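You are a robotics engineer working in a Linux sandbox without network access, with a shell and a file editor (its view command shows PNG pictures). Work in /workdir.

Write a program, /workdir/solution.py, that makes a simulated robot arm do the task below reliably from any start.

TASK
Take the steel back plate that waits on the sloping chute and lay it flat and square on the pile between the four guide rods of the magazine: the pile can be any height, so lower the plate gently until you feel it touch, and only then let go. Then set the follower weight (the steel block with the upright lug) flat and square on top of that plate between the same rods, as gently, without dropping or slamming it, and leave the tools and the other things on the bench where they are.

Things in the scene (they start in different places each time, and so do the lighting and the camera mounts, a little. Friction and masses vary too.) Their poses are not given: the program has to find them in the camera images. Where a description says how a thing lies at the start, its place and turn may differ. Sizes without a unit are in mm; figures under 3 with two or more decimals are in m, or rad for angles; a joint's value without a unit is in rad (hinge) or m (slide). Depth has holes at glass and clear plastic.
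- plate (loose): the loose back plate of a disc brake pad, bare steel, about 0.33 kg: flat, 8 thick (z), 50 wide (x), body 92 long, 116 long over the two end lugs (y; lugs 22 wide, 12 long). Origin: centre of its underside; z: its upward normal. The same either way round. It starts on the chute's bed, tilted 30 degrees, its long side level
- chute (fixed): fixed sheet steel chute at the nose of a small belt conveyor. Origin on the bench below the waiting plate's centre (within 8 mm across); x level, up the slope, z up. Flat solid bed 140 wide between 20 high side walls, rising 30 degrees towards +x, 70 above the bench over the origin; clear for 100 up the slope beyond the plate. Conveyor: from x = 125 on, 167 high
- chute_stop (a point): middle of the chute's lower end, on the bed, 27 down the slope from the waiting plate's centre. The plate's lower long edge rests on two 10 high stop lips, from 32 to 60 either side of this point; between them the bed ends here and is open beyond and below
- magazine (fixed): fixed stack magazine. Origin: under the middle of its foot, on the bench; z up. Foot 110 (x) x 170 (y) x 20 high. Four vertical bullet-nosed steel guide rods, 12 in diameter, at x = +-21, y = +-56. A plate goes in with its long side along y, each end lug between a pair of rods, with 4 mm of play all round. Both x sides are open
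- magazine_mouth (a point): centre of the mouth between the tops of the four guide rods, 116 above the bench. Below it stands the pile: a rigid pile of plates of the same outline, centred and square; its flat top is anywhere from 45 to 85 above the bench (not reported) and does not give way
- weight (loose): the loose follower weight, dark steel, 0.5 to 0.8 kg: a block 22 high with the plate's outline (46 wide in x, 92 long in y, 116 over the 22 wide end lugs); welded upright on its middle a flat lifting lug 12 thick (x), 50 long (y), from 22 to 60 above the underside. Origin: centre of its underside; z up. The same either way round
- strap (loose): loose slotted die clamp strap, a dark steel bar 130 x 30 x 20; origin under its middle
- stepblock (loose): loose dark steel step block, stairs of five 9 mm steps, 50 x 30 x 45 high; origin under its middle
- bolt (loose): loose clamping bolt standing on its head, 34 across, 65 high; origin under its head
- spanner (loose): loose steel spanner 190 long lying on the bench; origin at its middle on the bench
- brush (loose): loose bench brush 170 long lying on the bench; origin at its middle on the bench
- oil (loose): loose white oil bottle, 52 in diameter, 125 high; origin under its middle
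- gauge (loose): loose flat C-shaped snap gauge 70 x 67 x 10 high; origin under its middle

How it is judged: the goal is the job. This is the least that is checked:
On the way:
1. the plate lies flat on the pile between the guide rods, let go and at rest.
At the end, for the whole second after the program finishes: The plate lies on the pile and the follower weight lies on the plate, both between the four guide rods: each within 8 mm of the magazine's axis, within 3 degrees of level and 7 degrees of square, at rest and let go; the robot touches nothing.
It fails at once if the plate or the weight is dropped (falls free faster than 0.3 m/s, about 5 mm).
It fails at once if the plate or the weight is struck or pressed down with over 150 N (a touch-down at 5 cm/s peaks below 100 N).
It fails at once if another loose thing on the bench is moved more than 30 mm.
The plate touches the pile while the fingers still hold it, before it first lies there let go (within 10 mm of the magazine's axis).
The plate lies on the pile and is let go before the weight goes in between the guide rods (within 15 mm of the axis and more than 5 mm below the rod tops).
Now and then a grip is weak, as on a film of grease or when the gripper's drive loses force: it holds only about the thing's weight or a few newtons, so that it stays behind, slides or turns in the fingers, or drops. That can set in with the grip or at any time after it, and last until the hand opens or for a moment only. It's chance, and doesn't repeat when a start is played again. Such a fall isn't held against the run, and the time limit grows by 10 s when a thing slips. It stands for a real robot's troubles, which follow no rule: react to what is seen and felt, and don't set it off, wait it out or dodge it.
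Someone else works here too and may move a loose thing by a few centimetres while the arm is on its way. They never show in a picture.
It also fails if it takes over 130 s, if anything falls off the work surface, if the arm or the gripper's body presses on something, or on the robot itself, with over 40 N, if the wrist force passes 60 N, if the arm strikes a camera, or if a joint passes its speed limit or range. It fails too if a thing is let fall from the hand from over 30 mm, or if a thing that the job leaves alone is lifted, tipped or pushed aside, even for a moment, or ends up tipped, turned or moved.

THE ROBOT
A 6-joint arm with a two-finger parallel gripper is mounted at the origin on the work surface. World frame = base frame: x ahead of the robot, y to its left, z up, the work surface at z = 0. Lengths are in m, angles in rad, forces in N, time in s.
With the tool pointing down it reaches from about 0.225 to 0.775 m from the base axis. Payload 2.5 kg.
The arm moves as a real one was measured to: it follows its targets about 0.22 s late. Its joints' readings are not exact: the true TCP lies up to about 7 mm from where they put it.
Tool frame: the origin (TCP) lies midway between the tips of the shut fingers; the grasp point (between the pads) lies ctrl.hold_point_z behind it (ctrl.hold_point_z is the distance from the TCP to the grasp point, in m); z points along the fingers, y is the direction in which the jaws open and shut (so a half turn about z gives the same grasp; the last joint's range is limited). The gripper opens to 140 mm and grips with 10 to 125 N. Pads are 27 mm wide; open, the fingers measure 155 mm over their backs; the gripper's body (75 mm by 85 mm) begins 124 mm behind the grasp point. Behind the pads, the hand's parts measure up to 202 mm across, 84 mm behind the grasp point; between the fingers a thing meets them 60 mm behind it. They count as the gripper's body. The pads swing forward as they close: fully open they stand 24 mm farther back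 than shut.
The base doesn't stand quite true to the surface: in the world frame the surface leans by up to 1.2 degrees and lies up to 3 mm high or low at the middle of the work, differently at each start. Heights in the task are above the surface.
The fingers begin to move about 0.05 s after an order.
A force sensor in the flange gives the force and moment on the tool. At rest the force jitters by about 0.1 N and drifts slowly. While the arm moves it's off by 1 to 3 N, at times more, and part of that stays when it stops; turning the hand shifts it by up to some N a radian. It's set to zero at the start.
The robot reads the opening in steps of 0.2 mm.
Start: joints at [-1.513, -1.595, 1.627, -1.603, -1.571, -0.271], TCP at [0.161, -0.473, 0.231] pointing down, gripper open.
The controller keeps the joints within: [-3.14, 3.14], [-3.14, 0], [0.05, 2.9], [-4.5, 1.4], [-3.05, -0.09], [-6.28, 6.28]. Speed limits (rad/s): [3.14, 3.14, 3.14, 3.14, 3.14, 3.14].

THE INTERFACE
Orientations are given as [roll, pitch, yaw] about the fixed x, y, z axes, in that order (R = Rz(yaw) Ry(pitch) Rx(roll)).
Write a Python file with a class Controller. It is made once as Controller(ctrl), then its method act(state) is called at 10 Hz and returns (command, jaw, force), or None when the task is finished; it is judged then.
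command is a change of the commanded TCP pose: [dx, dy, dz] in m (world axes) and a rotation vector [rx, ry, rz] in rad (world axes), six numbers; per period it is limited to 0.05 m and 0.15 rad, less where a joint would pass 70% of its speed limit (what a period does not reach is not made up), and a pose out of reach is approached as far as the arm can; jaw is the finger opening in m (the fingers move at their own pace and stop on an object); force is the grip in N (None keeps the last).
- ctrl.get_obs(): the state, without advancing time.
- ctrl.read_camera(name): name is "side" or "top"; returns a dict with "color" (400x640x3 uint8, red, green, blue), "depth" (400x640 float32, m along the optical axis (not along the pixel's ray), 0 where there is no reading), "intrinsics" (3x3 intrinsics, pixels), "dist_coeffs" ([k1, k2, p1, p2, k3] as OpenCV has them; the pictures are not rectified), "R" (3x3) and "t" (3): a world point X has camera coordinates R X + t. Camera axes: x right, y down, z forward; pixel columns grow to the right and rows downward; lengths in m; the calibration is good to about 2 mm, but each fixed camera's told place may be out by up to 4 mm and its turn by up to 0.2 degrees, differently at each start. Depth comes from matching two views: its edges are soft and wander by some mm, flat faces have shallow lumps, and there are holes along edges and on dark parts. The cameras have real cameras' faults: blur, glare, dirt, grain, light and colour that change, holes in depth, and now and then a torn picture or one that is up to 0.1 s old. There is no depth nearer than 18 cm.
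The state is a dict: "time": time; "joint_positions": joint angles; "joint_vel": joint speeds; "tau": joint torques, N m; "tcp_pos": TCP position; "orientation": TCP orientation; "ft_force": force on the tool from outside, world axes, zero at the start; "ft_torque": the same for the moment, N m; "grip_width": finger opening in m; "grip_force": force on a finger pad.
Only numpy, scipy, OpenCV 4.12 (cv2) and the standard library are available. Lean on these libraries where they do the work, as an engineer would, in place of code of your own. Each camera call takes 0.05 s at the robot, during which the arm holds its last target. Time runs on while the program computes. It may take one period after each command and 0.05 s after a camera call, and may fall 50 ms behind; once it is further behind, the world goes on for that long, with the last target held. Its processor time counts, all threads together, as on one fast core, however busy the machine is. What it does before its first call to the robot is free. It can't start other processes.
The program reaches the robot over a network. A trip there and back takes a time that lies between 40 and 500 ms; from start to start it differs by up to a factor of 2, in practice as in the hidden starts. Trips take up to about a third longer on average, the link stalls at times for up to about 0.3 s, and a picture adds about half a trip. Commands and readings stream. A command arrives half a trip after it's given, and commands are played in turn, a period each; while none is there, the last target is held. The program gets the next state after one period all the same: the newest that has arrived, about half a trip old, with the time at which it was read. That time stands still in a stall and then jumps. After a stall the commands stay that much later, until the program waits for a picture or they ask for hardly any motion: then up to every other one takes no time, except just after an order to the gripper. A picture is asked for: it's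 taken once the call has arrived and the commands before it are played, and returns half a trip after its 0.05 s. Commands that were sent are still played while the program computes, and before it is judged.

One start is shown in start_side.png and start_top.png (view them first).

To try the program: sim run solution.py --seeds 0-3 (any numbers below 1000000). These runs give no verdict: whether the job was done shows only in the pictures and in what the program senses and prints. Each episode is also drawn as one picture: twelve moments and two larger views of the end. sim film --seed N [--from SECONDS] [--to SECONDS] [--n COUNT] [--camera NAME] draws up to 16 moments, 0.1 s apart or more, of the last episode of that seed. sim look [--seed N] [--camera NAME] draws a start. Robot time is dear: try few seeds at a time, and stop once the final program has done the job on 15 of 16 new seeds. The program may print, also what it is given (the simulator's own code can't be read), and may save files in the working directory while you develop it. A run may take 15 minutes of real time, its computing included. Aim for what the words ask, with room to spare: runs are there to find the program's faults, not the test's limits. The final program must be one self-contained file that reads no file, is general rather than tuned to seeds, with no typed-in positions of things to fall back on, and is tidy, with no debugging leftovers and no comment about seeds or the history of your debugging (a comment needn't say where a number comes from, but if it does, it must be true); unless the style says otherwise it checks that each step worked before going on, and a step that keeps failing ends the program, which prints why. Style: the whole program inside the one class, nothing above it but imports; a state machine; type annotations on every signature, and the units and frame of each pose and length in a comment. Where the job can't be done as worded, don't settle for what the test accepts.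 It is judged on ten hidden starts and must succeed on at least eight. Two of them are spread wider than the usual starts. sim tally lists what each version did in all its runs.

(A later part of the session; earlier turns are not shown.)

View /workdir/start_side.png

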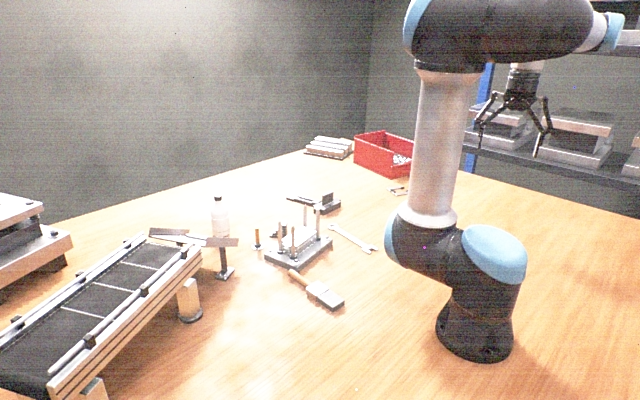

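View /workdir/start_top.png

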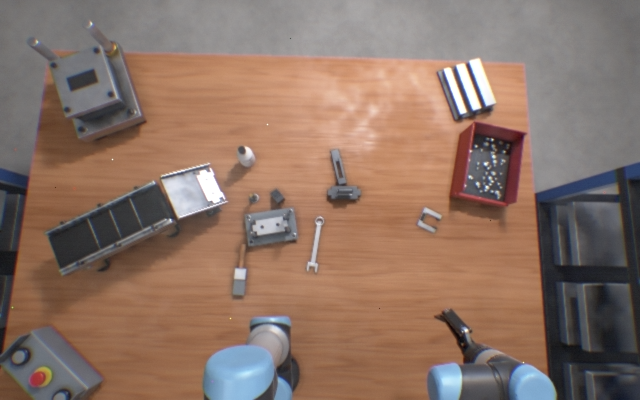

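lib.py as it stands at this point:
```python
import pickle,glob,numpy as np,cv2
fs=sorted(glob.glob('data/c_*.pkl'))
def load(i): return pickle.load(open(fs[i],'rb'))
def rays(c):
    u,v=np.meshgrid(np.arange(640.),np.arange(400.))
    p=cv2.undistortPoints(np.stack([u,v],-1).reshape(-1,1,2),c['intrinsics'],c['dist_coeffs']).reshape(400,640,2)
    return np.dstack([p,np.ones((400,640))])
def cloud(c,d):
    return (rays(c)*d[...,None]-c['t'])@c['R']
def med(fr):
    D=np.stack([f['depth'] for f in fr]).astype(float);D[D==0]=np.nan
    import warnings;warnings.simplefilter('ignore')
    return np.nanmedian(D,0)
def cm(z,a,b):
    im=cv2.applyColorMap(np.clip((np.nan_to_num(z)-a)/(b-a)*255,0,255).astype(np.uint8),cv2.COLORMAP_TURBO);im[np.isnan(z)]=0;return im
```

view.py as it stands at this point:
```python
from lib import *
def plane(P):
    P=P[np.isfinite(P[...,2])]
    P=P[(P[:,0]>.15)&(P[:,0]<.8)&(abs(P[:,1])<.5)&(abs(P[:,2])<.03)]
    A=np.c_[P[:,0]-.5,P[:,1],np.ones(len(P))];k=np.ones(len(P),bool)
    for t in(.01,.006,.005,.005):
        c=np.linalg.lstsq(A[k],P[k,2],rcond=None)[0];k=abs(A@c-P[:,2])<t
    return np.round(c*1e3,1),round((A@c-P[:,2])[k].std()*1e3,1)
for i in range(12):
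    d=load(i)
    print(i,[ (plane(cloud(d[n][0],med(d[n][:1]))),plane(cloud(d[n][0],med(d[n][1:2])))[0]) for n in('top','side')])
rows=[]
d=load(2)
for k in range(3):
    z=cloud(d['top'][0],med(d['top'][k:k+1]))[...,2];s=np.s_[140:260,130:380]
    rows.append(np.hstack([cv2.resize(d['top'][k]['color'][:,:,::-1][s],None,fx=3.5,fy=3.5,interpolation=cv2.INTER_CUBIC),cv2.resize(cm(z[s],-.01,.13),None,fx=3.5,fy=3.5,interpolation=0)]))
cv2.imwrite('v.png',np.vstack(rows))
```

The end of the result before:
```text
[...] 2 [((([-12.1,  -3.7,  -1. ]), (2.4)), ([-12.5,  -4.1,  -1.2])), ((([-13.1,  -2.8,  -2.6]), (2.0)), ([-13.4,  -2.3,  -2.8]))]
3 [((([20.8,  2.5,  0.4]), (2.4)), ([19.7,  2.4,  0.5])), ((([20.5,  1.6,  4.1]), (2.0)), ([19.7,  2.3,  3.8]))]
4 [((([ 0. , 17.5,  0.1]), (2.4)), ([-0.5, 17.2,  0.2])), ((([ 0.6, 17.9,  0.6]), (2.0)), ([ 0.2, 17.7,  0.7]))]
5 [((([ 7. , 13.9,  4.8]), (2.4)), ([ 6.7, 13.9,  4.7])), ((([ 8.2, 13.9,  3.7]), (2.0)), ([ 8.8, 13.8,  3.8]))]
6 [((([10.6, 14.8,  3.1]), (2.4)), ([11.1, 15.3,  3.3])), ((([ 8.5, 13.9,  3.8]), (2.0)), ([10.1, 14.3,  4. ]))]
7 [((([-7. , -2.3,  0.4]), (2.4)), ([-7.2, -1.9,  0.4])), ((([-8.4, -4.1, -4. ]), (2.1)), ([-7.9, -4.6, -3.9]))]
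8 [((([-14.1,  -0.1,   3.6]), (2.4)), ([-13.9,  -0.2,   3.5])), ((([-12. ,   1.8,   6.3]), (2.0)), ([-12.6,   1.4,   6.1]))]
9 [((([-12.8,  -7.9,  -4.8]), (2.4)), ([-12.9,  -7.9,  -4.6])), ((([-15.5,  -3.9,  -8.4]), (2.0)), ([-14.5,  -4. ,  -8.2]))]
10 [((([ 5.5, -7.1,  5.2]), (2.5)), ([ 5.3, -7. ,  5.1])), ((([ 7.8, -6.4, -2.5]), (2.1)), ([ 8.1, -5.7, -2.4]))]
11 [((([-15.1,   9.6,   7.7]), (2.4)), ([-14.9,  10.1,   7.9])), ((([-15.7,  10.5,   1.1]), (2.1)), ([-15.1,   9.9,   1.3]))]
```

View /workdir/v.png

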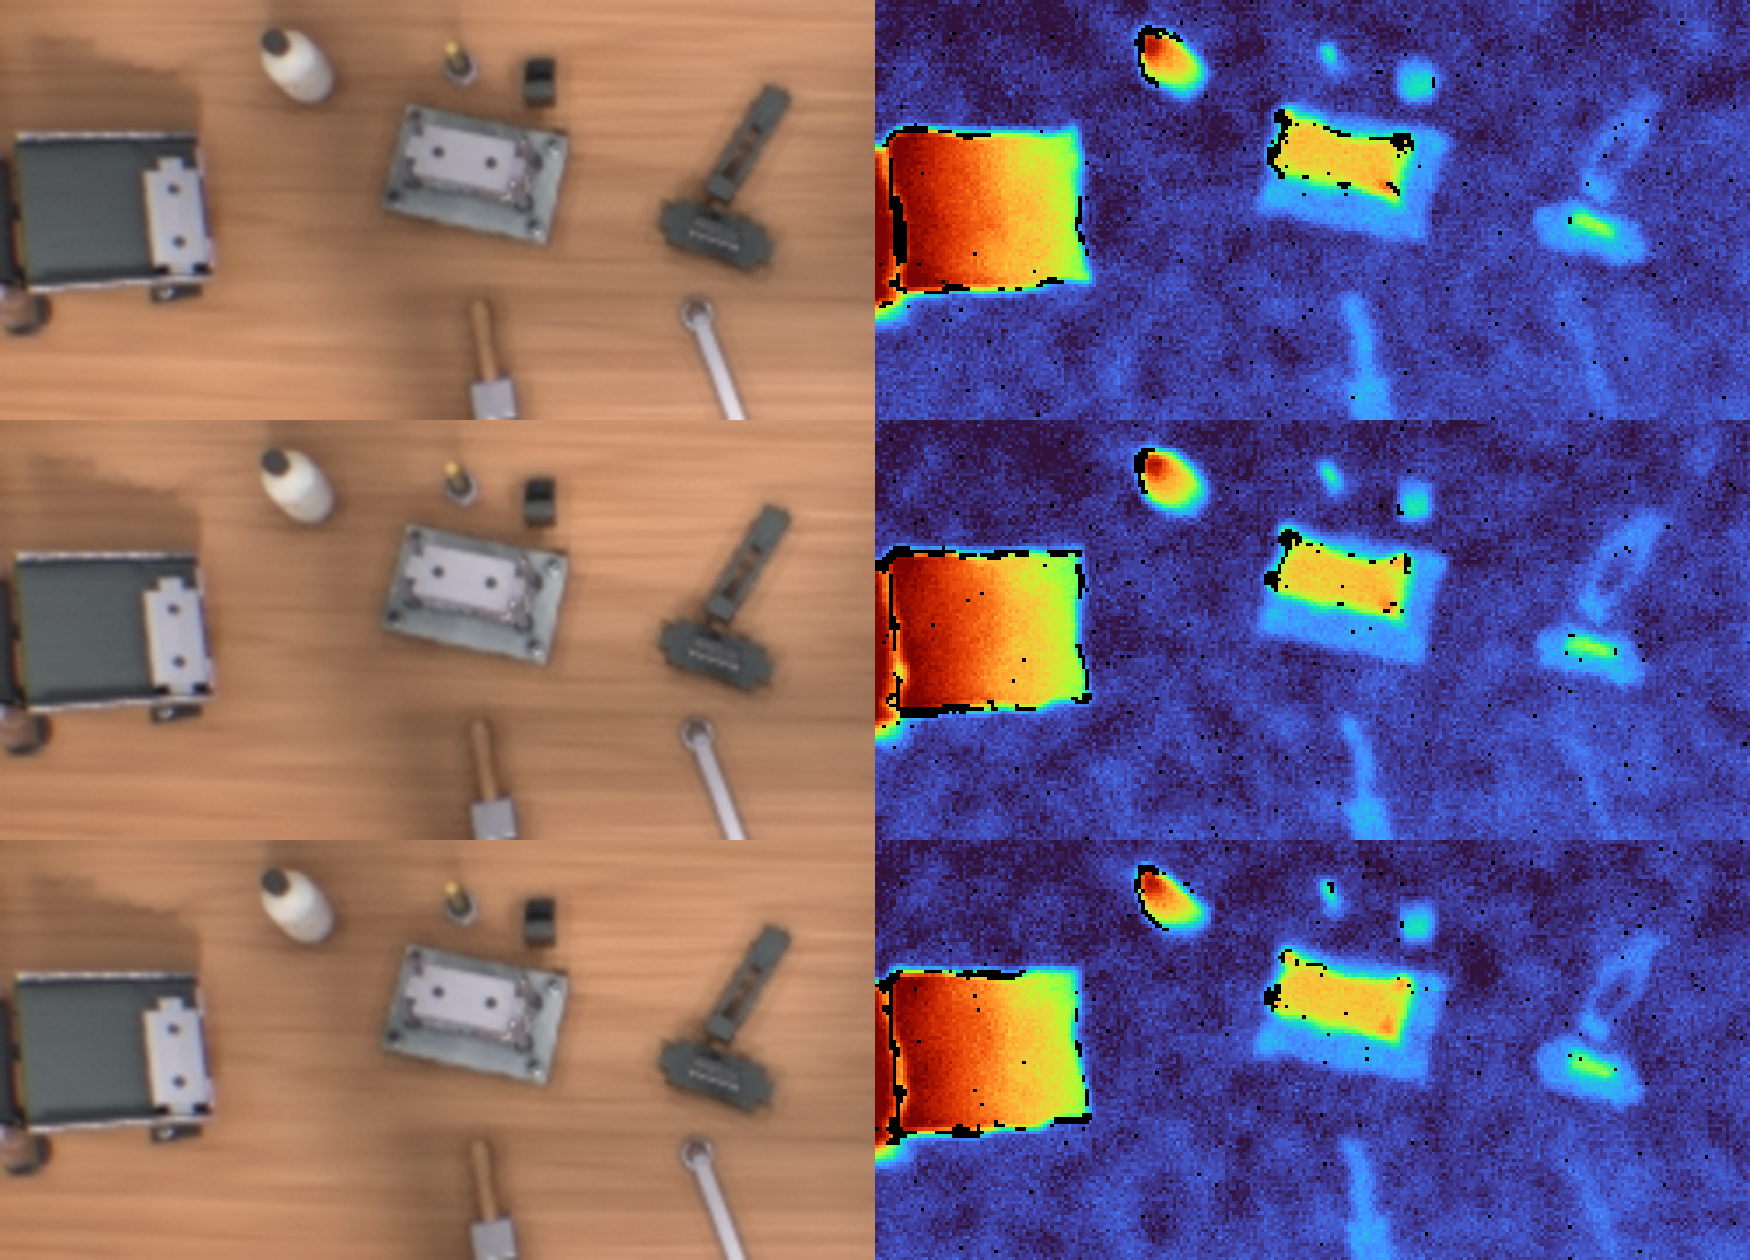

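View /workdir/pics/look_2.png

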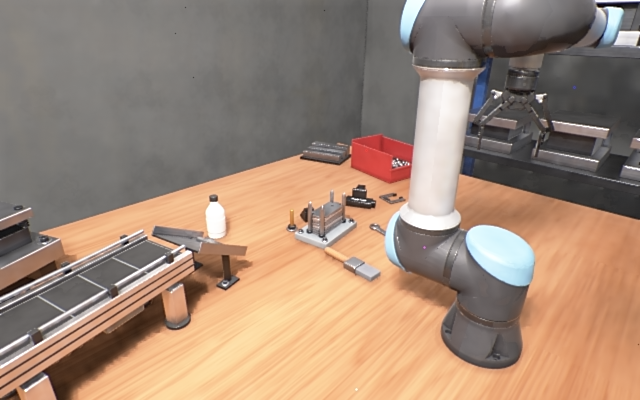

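```bash
cd /workdir; cat > per.py <<'E'
import numpy as np, cv2, itertools
from scipy import ndimage
from scipy.spatial.transform import Rotation
class Per:
    CELL=.005; MAP_ORIGIN=np.array([0.05,-0.70]); MAP_SHAPE=(170,280); SLOPE=np.radians(30)
    def __init__(s): s.rays={}; s.bench=np.eye(4)
    @staticmethod
    def pose(xyz=(0,0,0),rotvec=(0,0,0)):
        T=np.eye(4);T[:3,:3]=cv2.Rodrigues(np.array(rotvec,float))[0];T[:3,3]=xyz;return T
    def view(s,name,shot):
        K,D=shot['intrinsics'],shot['dist_coeffs']
        if name not in s.rays:
            s.rays[name]=cv2.initUndistortRectifyMap(K,D,None,K,(640,400),cv2.CV_32FC1)
        m=s.rays[name]
        col=cv2.remap(shot['color'],*m,cv2.INTER_CUBIC)
        depth=cv2.remap(shot['depth'],*m,cv2.INTER_NEAREST)
        near=ndimage.distance_transform_edt(depth==0,return_distances=False,return_indices=True)
        depth=cv2.medianBlur(depth[tuple(near)],3)
        lab=cv2.cvtColor(col,cv2.COLOR_RGB2Lab).astype(np.float32)*np.float32([1,2,2])
        lab=cv2.GaussianBlur(lab,(0,0),.6)
        gx=cv2.Sobel(lab,-1,1,0,ksize=1);gy=cv2.Sobel(lab,-1,0,1,ksize=1)
        v,u=np.indices(depth.shape)
        P=(np.dstack([(u-K[0,2])/K[0,0]*depth,(v-K[1,2])/K[1,1]*depth,depth])-shot['t'])@shot['R']
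        return dict(col=col,lab=lab,gx=gx,gy=gy,cloud=P,depth=depth,P=K@np.c_[shot['R'],shot['t']],eye=-shot['R'].T@shot['t'])
    def fit_bench(s,v):
        P=v['cloud'][::3,::3].reshape(-1,3)
        P=P[(P[:,0]>.15)&(P[:,0]<.8)&(abs(P[:,1])<.5)&(abs(P[:,2])<.03)]
        A=np.c_[P[:,:2],np.ones(len(P))];k=np.ones(len(P),bool)
        for t in(.01,.006,.005,.005):
            c=np.linalg.lstsq(A[k],P[k,2],rcond=None)[0];k=abs(A@c-P[:,2])<t
        return s.pose((0,0,c[2]),(c[1],-c[0],0))
    def hmap(s,v):
        P=(v['cloud'].reshape(-1,3)-s.bench[:3,3])@s.bench[:3,:3]
        ij=np.round((P[:,:2]-s.MAP_ORIGIN)/s.CELL).astype(int)
        k=(ij>=0).all(1)&(ij<s.MAP_SHAPE).all(1)&(P[:,2]<.2)&(P[:,2]>-.02)
        H=np.zeros(s.MAP_SHAPE,np.float32)
        np.maximum.at(H,tuple(ij[k].T),P[k,2].astype(np.float32))
        return H
    def relief(s,kind,x,y):
        def box(hx,hy): return (abs(x)<=hx)&(abs(y)<=hy)
        if kind=='magazine':
            return np.where(box(.027,.058),.045,.02*box(.055,.085)),box(.067,.097)
        if kind=='weight':
            return np.where(box(.007,.025),.055,.022*(box(.023,.046)|box(.011,.058))),box(.035,.07)
        if kind=='chute':
            bed=(x>-.028)&(abs(y)<.073)
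            return bed*(.07+x*np.tan(s.SLOPE)+.009*(x<.018)),(x>-.05)&(x<.1)&(abs(y)<.095)
    def search(s,H,kind):
        H=np.minimum(H,{'magazine':.045,'weight':.07,'chute':.2}[kind])
        n={'magazine':24,'weight':16,'chute':28}[kind]
        gx,gy=np.mgrid[-n:n+1,-n:n+1]*s.CELL
        def best(H,yaws):
            r=[]
            for a in yaws:
                T,M=s.relief(kind,gx*np.cos(a)+gy*np.sin(a),gy*np.cos(a)-gx*np.sin(a))
                T=cv2.GaussianBlur(T.astype(np.float32),(0,0),.8)
                c=cv2.matchTemplate(H,T,cv2.TM_SQDIFF,mask=M.astype(np.float32))/M.sum()
                lo,_,(j,i),_=cv2.minMaxLoc(c);r.append((lo,i,j,a))
            return min(r)
        _,i,j,a=best(H,np.radians(np.arange(0,360 if kind=='chute' else 180,15)))
        i0,j0=max(i-3,0),max(j-3,0)
        c,i,j,a=best(H[i0:i+2*n+4,j0:j+2*n+4],a+np.radians(np.arange(-12,13,2)))
        xy=s.MAP_ORIGIN+s.CELL*np.array([i0+i+n,j0+j+n])
        return s.bench@s.pose((*xy,0),(0,0,a)),np.sqrt(max(c,0))
    @staticmethod
    def outline(hx):
        q=[(hx,.046),(.011,.046),(.011,.058),(-.011,.058),(-.011,.046),(-hx,.046)]
        return np.array(q+[(-x,-y) for x,y in q])
    @staticmethod
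    def rect(hx,hy): return np.array([(hx,hy),(-hx,hy),(-hx,-hy),(hx,-hy)])
    def edges(s,prisms,eye):
        E=[]
        for poly,z0,z1 in prisms:
            for a,b in zip(poly,np.roll(poly,-1,0)):
                E.append([(*a,z1),(*b,z1)])
                if z0 is not None and np.dot([b[1]-a[1],a[0]-b[0]],eye[:2]-a)>0: E.append([(*a,z0),(*b,z0)])
        out=[]
        for a,b in np.array(E):
            n=int(np.ceil(np.linalg.norm(b-a)/.03));t=np.linspace(0,1,n+1)[:,None]
            p=a+t*(b-a);out+=list(zip(p[:-1],p[1:]))
        return np.array(out)
    def score(s,v,E,Ts):
        t=np.linspace(.1,.9,5)[:,None]
        X=E[:,None,0]*(1-t)+E[:,None,1]*t
        X=np.c_[X.reshape(-1,3),np.ones(X.size//3)].astype(np.float32)
        q=(v['P']@Ts).astype(np.float32)@X.T
        u,w=q[:,0]/q[:,2],q[:,1]/q[:,2]
        sh=(len(Ts),len(E),5)
        gx=cv2.remap(v['gx'],u,w,cv2.INTER_LINEAR).reshape(*sh,3).sum(2)
        gy=cv2.remap(v['gy'],u,w,cv2.INTER_LINEAR).reshape(*sh,3).sum(2)
        du=u.reshape(sh)[...,4]-u.reshape(sh)[...,0];dw=w.reshape(sh)[...,4]-w.reshape(sh)[...,0]
        L=np.hypot(du,dw)+1e-6
        g=np.linalg.norm(gx*(dw/L)[...,None]-gy*(du/L)[...,None],axis=2)/5
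        return (L*np.sqrt(g+4)).sum(1)/L.sum(1)
    def refine(s,v,T,prisms,span=(.008,.008,.1)):
        E=s.edges(prisms,(np.linalg.inv(T)@np.r_[v['eye'],1])[:3])
        span=np.array(span)
        for n in (9,5,5,5):
            g=np.array(list(itertools.product(np.linspace(-1,1,n),repeat=3)))*span
            D=np.tile(np.eye(4),(len(g),1,1));D[:,:2,3]=g[:,:2];D[:,:3,:3]=Rotation.from_euler('z',g[:,2:]).as_matrix()
            sc=s.score(v,E,T@D);T=T@D[sc.argmax()];span=span*2/(n-1)
        return T,sc.max(),E
    def top_of(s,v,T,hx,hy):
        P=(v['cloud'].reshape(-1,3)-T[:3,3])@T[:3,:3]
        return np.median(P[(abs(P[:,0])<hx)&(abs(P[:,1])<hy)&(abs(P[:,2])<.13),2])
E
cat > view.py <<'E'
from lib import *
from per import *
import time
cv2.setNumThreads(1)
def draw(v,T,E,r=32,f=5):
    c=v['P']@T[:,3];c=(c[:2]/c[2]).astype(int)
    im=cv2.resize(cv2.getRectSubPix(v['col'],(2*r+1,2*r+1),tuple(map(float,c)))[:,:,::-1],None,fx=f,fy=f,interpolation=cv2.INTER_CUBIC)
    for e in E:
        q=v['P']@T@np.c_[e,[1,1]].T;q=((q[:2]/q[2]).T-c+r+.5)*f-.5
        cv2.line(im,*[tuple((p*16).astype(int)) for p in q],(0,255,0),1,cv2.LINE_AA,4)
    return im
if __name__=='__main__':
  rows=[]
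  for i in range(12):
    d=load(i);p=Per();res=[]
    for k in range(4):
        t0=time.process_time()
        v=p.view('top',d['top'][k]);p.bench=p.fit_bench(v);H=p.hmap(v);t1=time.process_time()
        (M,cm_),(W,cw),(C,cc)=[p.search(H,n) for n in('magazine','weight','chute')];t2=time.process_time()
        h=p.top_of(v,M,.015,.035)
        M2,sm,Em=p.refine(v,M,[(p.rect(.055,.085),0,.02),(p.outline(.025),None,h)])
        W2,sw,Ew=p.refine(v,W,[(p.outline(.023),0,.022)])
        B=C@p.pose((0,0,.07),(0,-p.SLOPE,0));dz=p.top_of(v,B@p.pose((.07,0,0)),.03,.05)
        B=B@p.pose((0,0,dz))
        B2,sb,Eb=p.refine(v,B,[(p.outline(.025),None,.008)],(.012,.014,.1));t3=time.process_time()
        f=lambda T:np.r_[T[:2,3]*1e3,np.degrees(np.arctan2(T[1,0],T[0,0]))%180]
        res.append(np.r_[f(M2),h*1e3,f(W2),f(B2),dz*1e3])
        if k==0:
            rows.append(np.hstack([draw(v,M2,Em),draw(v,W2,Ew),draw(v,B2,Eb)]))
            np.set_printoptions(precision=1,suppress=True,linewidth=200)
            print(i,'cost',np.array([cm_,cw,cc])*1e3,'sc',np.array([sm,sw,sb]),'d',f(M2)-f(M),f(W2)-f(W),f(B2)-f(B),'t %.2f %.2f %.2f'%(t1-t0,t2-t1,t3-t2))
    print('   ',np.mean(res,0),np.ptp(res,axis=0))
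  cv2.imwrite('v.png',np.vstack([np.hstack(rows[i:i+2]) for i in range(0,12,2)]))
E
OMP_NUM_THREADS=1 python3 view.py
```

View /workdir/v.png

```text
0 cost [ 6.2  4.9 17.4] sc [6.8 5.4 8.2] d [ 0.4 -1.3  0.9] [2.2 0.5 2. ] [-1.3 -2.6  0.4] t 0.17 0.25 0.06
    [ 580.4  -56.3  176.9   50.7  557.1 -294.5    2.   580.2  301.8  113.     1. ] [0.3 0.  0.1 1.4 0.  0.5 0.2 0.3 0.7 0.5 1.2]
1 cost [ 7.2  4.5 14.2] sc [6.  5.8 6.4] d [ 0.2  5.1 -1.1] [1.1 1.7 1.1] [-6.7 -0.2  0.6] t 0.05 0.23 0.05
    [ 515.2 -114.8    8.    79.2  566.  -338.4  117.1  578.4  219.2  103.6   -0.6] [0.1 0.3 0.1 0.5 0.3 0.1 0.  0.4 0.5 0.2 2. ]
2 cost [ 9.1  4.7 16.1] sc [6.1 5.5 7.5] d [ 0.4  0.7 -0.5] [-6.9 -1.3 -1.6] [-9.9 -5.8  3.7] t 0.05 0.22 0.05
    [ 615.4   70.7  168.4   83.3  553.1 -171.4  161.4  556.1  352.3  100.2    3. ] [0.3 0.2 0.2 0.9 0.1 0.2 0.4 0.4 1.  0.4 3.2]
3 cost [ 8.5  6.  13.4] sc [6.7 5.9 8.5] d [ 3.  -0.3 -0.9] [-3.   3.   2.7] [-4.1 -1.7  2.9] t 0.06 0.24 0.05
    [ 692.9 -115.4  168.    56.9  536.9 -317.    92.6  444.5  267.   102.5    1.5] [0.1 0.1 0.4 1.4 0.1 0.5 0.2 0.2 0.4 0.9 4.1]
4 cost [ 8.5  6.6 17.1] sc [6.7 6.9 6.3] d [-1.6 -0.1 -0.9] [ -2.9  -4.9 171.8] [-10.9  -1.5  -0.2] t 0.06 0.23 0.06
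    [ 653.2 -210.   164.2   61.5  607.    25.   169.1  649.2  231.6  101.     1.6] [0.5 0.1 0.2 1.7 0.2 0.2 3.7 0.3 0.5 0.5 3.6]
5 cost [ 7.9  5.6 15.3] sc [6.5 6.7 8.5] d [ 3.   3.3 -0.7] [-1.9  1.9 -2.9] [-3.1 -1.2  0.4] t 0.05 0.24 0.04
    [ 562.9  -31.7  164.3   82.5  593.1 -287.9  166.1  561.4  232.3   88.5   -0.2] [0.2 0.1 0.  1.5 0.1 0.2 0.  0.4 0.2 0.4 3.9]
6 cost [ 8.6  5.9 14.3] sc [6.8 5.5 8.8] d [ 1.4 -1.8  0.2] [-1.4  2.7  0.9] [-1.5 -3.3  1.3] t 0.06 0.22 0.04
    [ 566.3 -126.8   11.2   84.7  658.5 -282.2   19.8  562.3  184.2   80.5    2.8] [0.2 0.1 0.  1.8 0.2 0.5 0.2 0.3 0.4 0.1 3.1]
7 cost [ 7.7  4.8 19.6] sc [6.7 5.8 7.9] d [0.6 0.7 1.4] [-3.5 -0.8 -1.3] [-7.7 -2.8  3.5] t 0.05 0.23 0.05
    [ 560.5 -309.3  175.5   54.5  461.5 -110.8  178.7  562.6  392.4  129.2   -0.1] [0.  0.  0.2 0.4 0.  0.  0.  0.3 0.5 0.3 1.3]
8 cost [ 6.1  5.1 20.3] sc [6.7 5.6 7.7] d [-2.4  1.3  0.5] [ 0.5  1.7 -2.9] [-8.7 -4.2  2.7] t 0.05 0.26 0.05
    [ 527.6 -238.7  174.4   47.1  595.2  -78.2   23.7  612.4  325.4  118.2    1. ] [0.1 0.5 0.4 1.5 0.5 0.6 0.9 0.6 0.8 0.2 1.2]
9 cost [ 6.6  6.6 18. ] sc [6.5 6.8 8.2] d [-0.6  4.2 -0.4] [-6.1  1.  -6.3] [-10.1  -3.6   1.9] t 0.05 0.25 0.06
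    [ 504.5 -395.9   14.5   57.   594.9 -113.3   60.6  595.3  322.8  123.6   -2.4] [  0.2   0.3   0.2   2.4 255.8 243.8  12.3   0.5   0.7   0.6   1.1]
10 cost [ 7.8  4.3 12. ] sc [5.5 4.9 8.3] d [-1.6 -1.4 -0.4] [-3.  -2.6  5.6] [ 4.3 -7.2  0.6] t 0.06 0.25 0.05
    [ 493.4 -321.4  166.6   70.8  522.1    2.4   39.4  463.3  307.    69.9    2.5] [0.2 0.6 0.1 2.2 0.4 0.5 0.3 0.6 0.4 0.5 1.8]
11 cost [ 7.   5.4 18.1] sc [6.8 5.6 7.6] d [-1.   1.3  0.5] [-0.6 -0.9 -3.6] [-9.9 -2.5  0.8] t 0.05 0.24 0.05
    [ 553.9   61.3   11.6   50.4  594.3 -285.8  133.5  641.2  277.2   97.1   -0.7] [0.1 0.  0.2 0.4 0.1 0.2 0.2 0.5 0.6 0.7 3. ]
```

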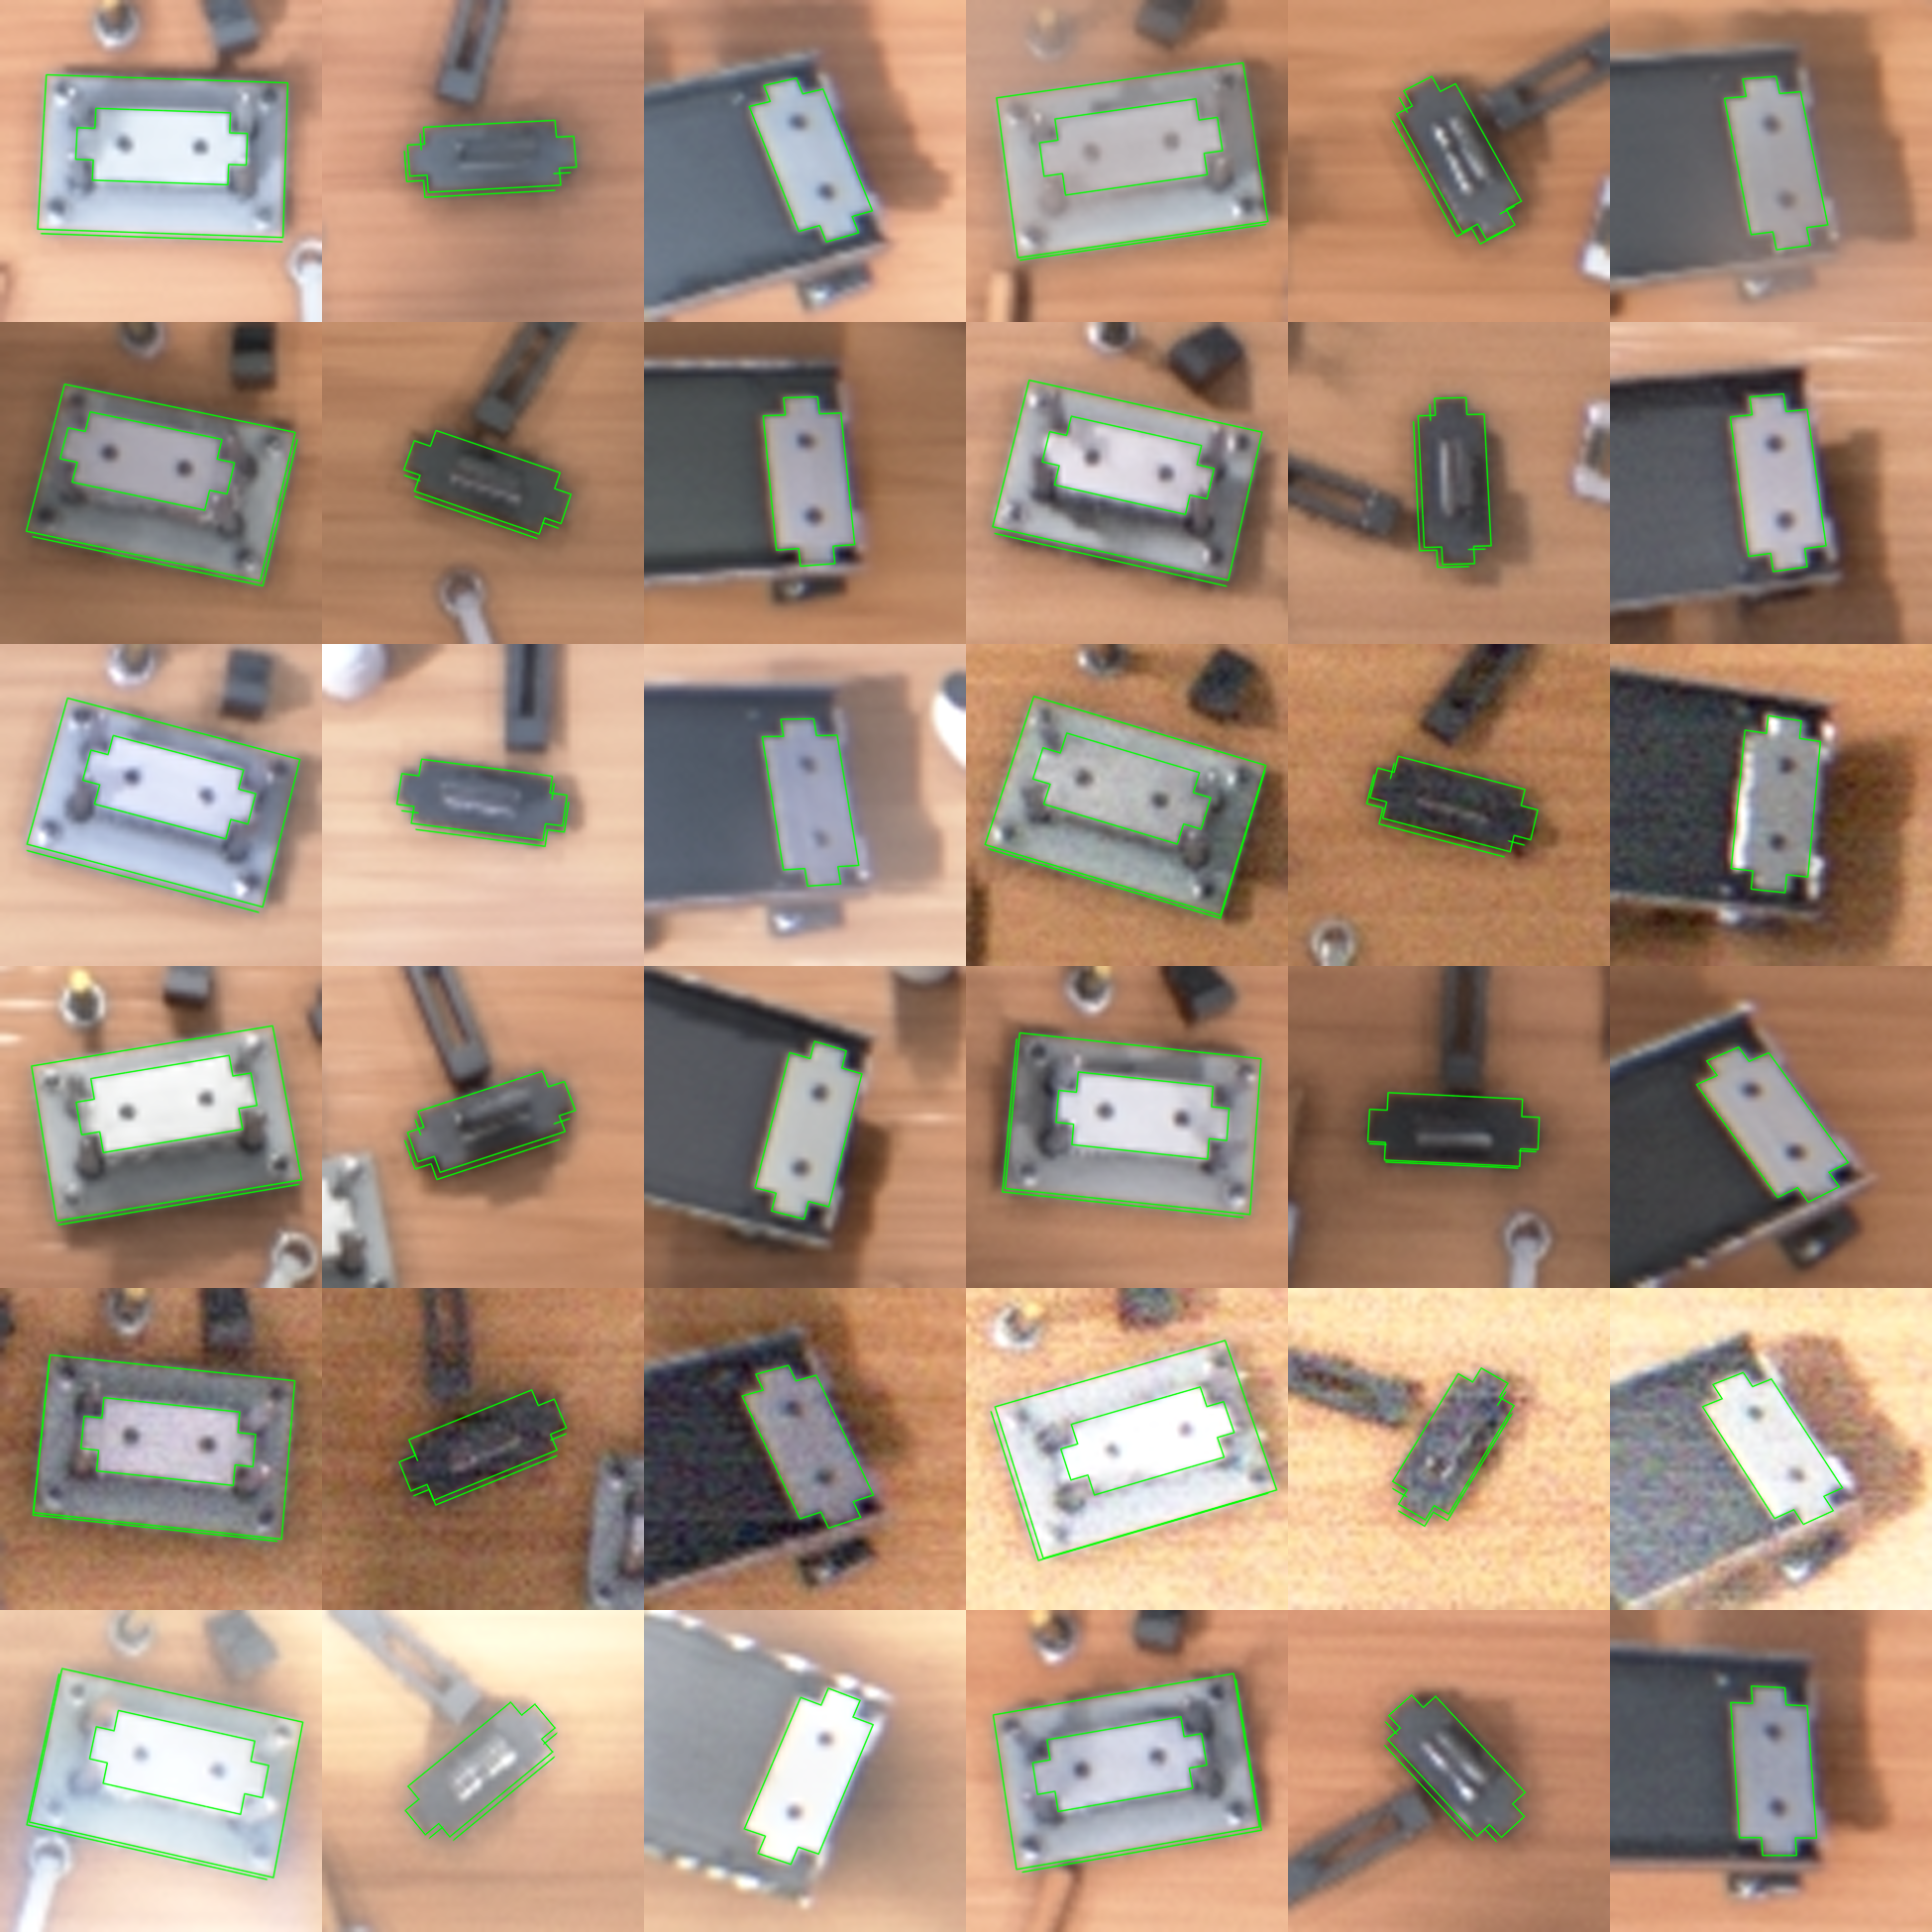

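```bash
cd /workdir; cat per.py > ex1.py; cat >> ex1.py <<'E'
import pickle,time
class Controller(Per):
    def __init__(s,ctrl):
        Per.__init__(s);s.c=ctrl;s.g=s.run();s.jaw=.075;s.force=40;s.log=[];s.pics=[];s.tag='';s.cmd=None
    def tcp(s):
        T=np.eye(4);T[:3,:3]=Rotation.from_euler('xyz',s.st['orientation']).as_matrix();T[:3,3]=s.st['tcp_pos'];return T
    def act(s,st):
        s.st=st
        if s.cmd is None:s.cmd=s.tcp()
        try:T=next(s.g)
        except StopIteration:
            pickle.dump(dict(log=s.log,pics=s.pics,M=s.M,B=s.B,W=s.W,h=s.h),open('data/e_%d.pkl'%(s.M[0,3]*1e4),'wb'));print('e_%d'%(s.M[0,3]*1e4));return None
        d=np.r_[T[:3,3]-s.cmd[:3,3],Rotation.from_matrix(T[:3,:3]@s.cmd[:3,:3].T).as_rotvec()];s.cmd=T
        s.log.append((s.tag,st,T,s.jaw))
        return d,s.jaw,s.force
    def move(s,T,v=.3,w=.9):
        A=s.cmd;r=Rotation.from_matrix(T[:3,:3]@A[:3,:3].T).as_rotvec();d=T[:3,3]-A[:3,3]
        n=int(np.ceil(10*max(1.5*np.linalg.norm(d)/v,1.5*np.linalg.norm(r)/w,.4)))
        for i in range(1,n+1):
            u=i/n;u=u*u*(3-2*u);X=s.pose(A[:3,3]+u*d,u*r);X[:3,:3]=X[:3,:3]@A[:3,:3];yield X
    def wait(s,n):
        for i in range(n):yield s.cmd
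    def tool(s,T):
        c=[T@s.pose(rotvec=np.pi*np.array([1,k,0])/2**.5) for k in(1,-1)]
        return max(c,key=lambda X:np.trace(X[:3,:3].T@s.cmd[:3,:3]))
    def snap(s):
        yield from s.wait(5)
        s.pics.append((s.tag,s.cmd,s.c.read_camera('top'),s.c.read_camera('side')))
        yield s.cmd
    def touch(s,v,dist,th):
        f0=s.st['ft_force'];z=s.cmd[:3,2]
        for i in range(int(dist/v*10)):
            if (f0-s.st['ft_force'])@z>th:return s.tcp()
            yield s.cmd@s.pose((0,0,v/10))
    def run(s):
        p=s
        s.pics.append(('start',s.cmd,s.c.read_camera('top'),s.c.read_camera('side')))
        v=p.view('top',s.pics[0][2]);p.bench=p.fit_bench(v);H=p.hmap(v)
        (M,cm_),(W,cw),(C,cc)=[p.search(H,n) for n in('magazine','weight','chute')]
        s.h=h=p.top_of(v,M,.015,.035)
        s.M=M=p.refine(v,M,[(p.rect(.055,.085),0,.02),(p.outline(.025),None,h)])[0]
        s.W=W=p.refine(v,W,[(p.outline(.023),0,.022)])[0]
        B=C@p.pose((0,0,.07),(0,-p.SLOPE,0))
        s.B=B=p.refine(v,B,[(p.outline(.025),None,.008)],(.012,.014,.1))[0]
        G=s.tool(B@s.pose((.004,0,0)))
        s.tag='go';yield from s.move(s.pose((0,0,.1))@G@s.pose((0,0,-.03)))
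        yield from s.snap()
        s.tag='down';yield from s.move(G@s.pose((0,0,-.03)),.15);yield from s.move(G@s.pose((0,0,-.008)),.05);yield from s.wait(10)
        s.tag='touch';X=yield from s.touch(.004,.03,3)
        print('touch',(np.linalg.inv(G)@X)[:3,3])
        s.tag='back';yield from s.wait(8);yield from s.move(X@s.pose((0,0,-.005)));yield from s.wait(8)
        s.tag='close';s.jaw=.03;yield from s.wait(20)
        s.tag='lift';yield from s.move(s.pose((0,0,.1))@s.cmd,.12);yield from s.snap()
        G=s.tool(M@s.pose((0,0,.15)))
        s.tag='carry';yield from s.move(s.pose((0,0,.03))@G,.25);yield from s.move(G,.1);yield from s.snap()
        for a in(-.6,.4):
            s.tag='tilt';yield from s.move(s.tool(M@s.pose((0,0,.16),(0,a*np.sign(M[0,0]),0))));yield from s.snap()
        yield from s.move(G);yield from s.move(G@s.pose((0,0,.022)),.05);yield from s.wait(10)
        s.tag='ins';X=yield from s.touch(.005,.1,4)
        print('touch',(np.linalg.inv(M)@X)[:3,3],h)
        s.tag='hold';yield from s.wait(10);yield from s.move(X);yield from s.snap()
        if (np.linalg.inv(M)@X)[2,3]<h+.012:
            s.tag='open';s.jaw=.07;yield from s.wait(15);s.tag='up';yield from s.move(G,.1);yield from s.snap()
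            s.tag='w';yield from s.move(s.tool(W@s.pose((0,0,.15))));yield from s.snap()
            yield from s.move(s.tool(W@s.pose((0,0,.085))),.1);yield from s.snap()
E
sim run ex1.py --seeds 0-1; ls pics
```

```text
seed 0: ran (64.78 s, 0.35 s of it while the program computed)
  peaks (forces smoothed over 0.04 s; joint_speed as a share of its limit): {'wrist_N': 49.99, 'joint_speed': 0.31}
  printed:
    touch [ 4.64564430e-05 -5.43031929e-06  6.64482817e-03]
    touch [ 1.04787122e-04 -4.67102788e-05  8.00907013e-02] 0.07954176833814011
    e_5151
seed 1: ran (43.22 s, 0.33 s of it while the program computed)
  peaks (forces smoothed over 0.04 s; joint_speed as a share of its limit): {'wrist_N': 37.36, 'joint_speed': 0.38}
  printed:
    touch [-3.52460596e-05 -3.07663318e-05  2.52294174e-03]
    touch [-8.04265249e-05  1.58988704e-05  1.15177484e-01] 0.05133241215117304
    e_5802
seed 0 drawn, picture: /workdir/pics/film_14_0.png
seed 1 drawn, picture: /workdir/pics/film_14_1.png
2 run
film_14_0.png
film_14_1.png
look_1.png
look_2.png
```

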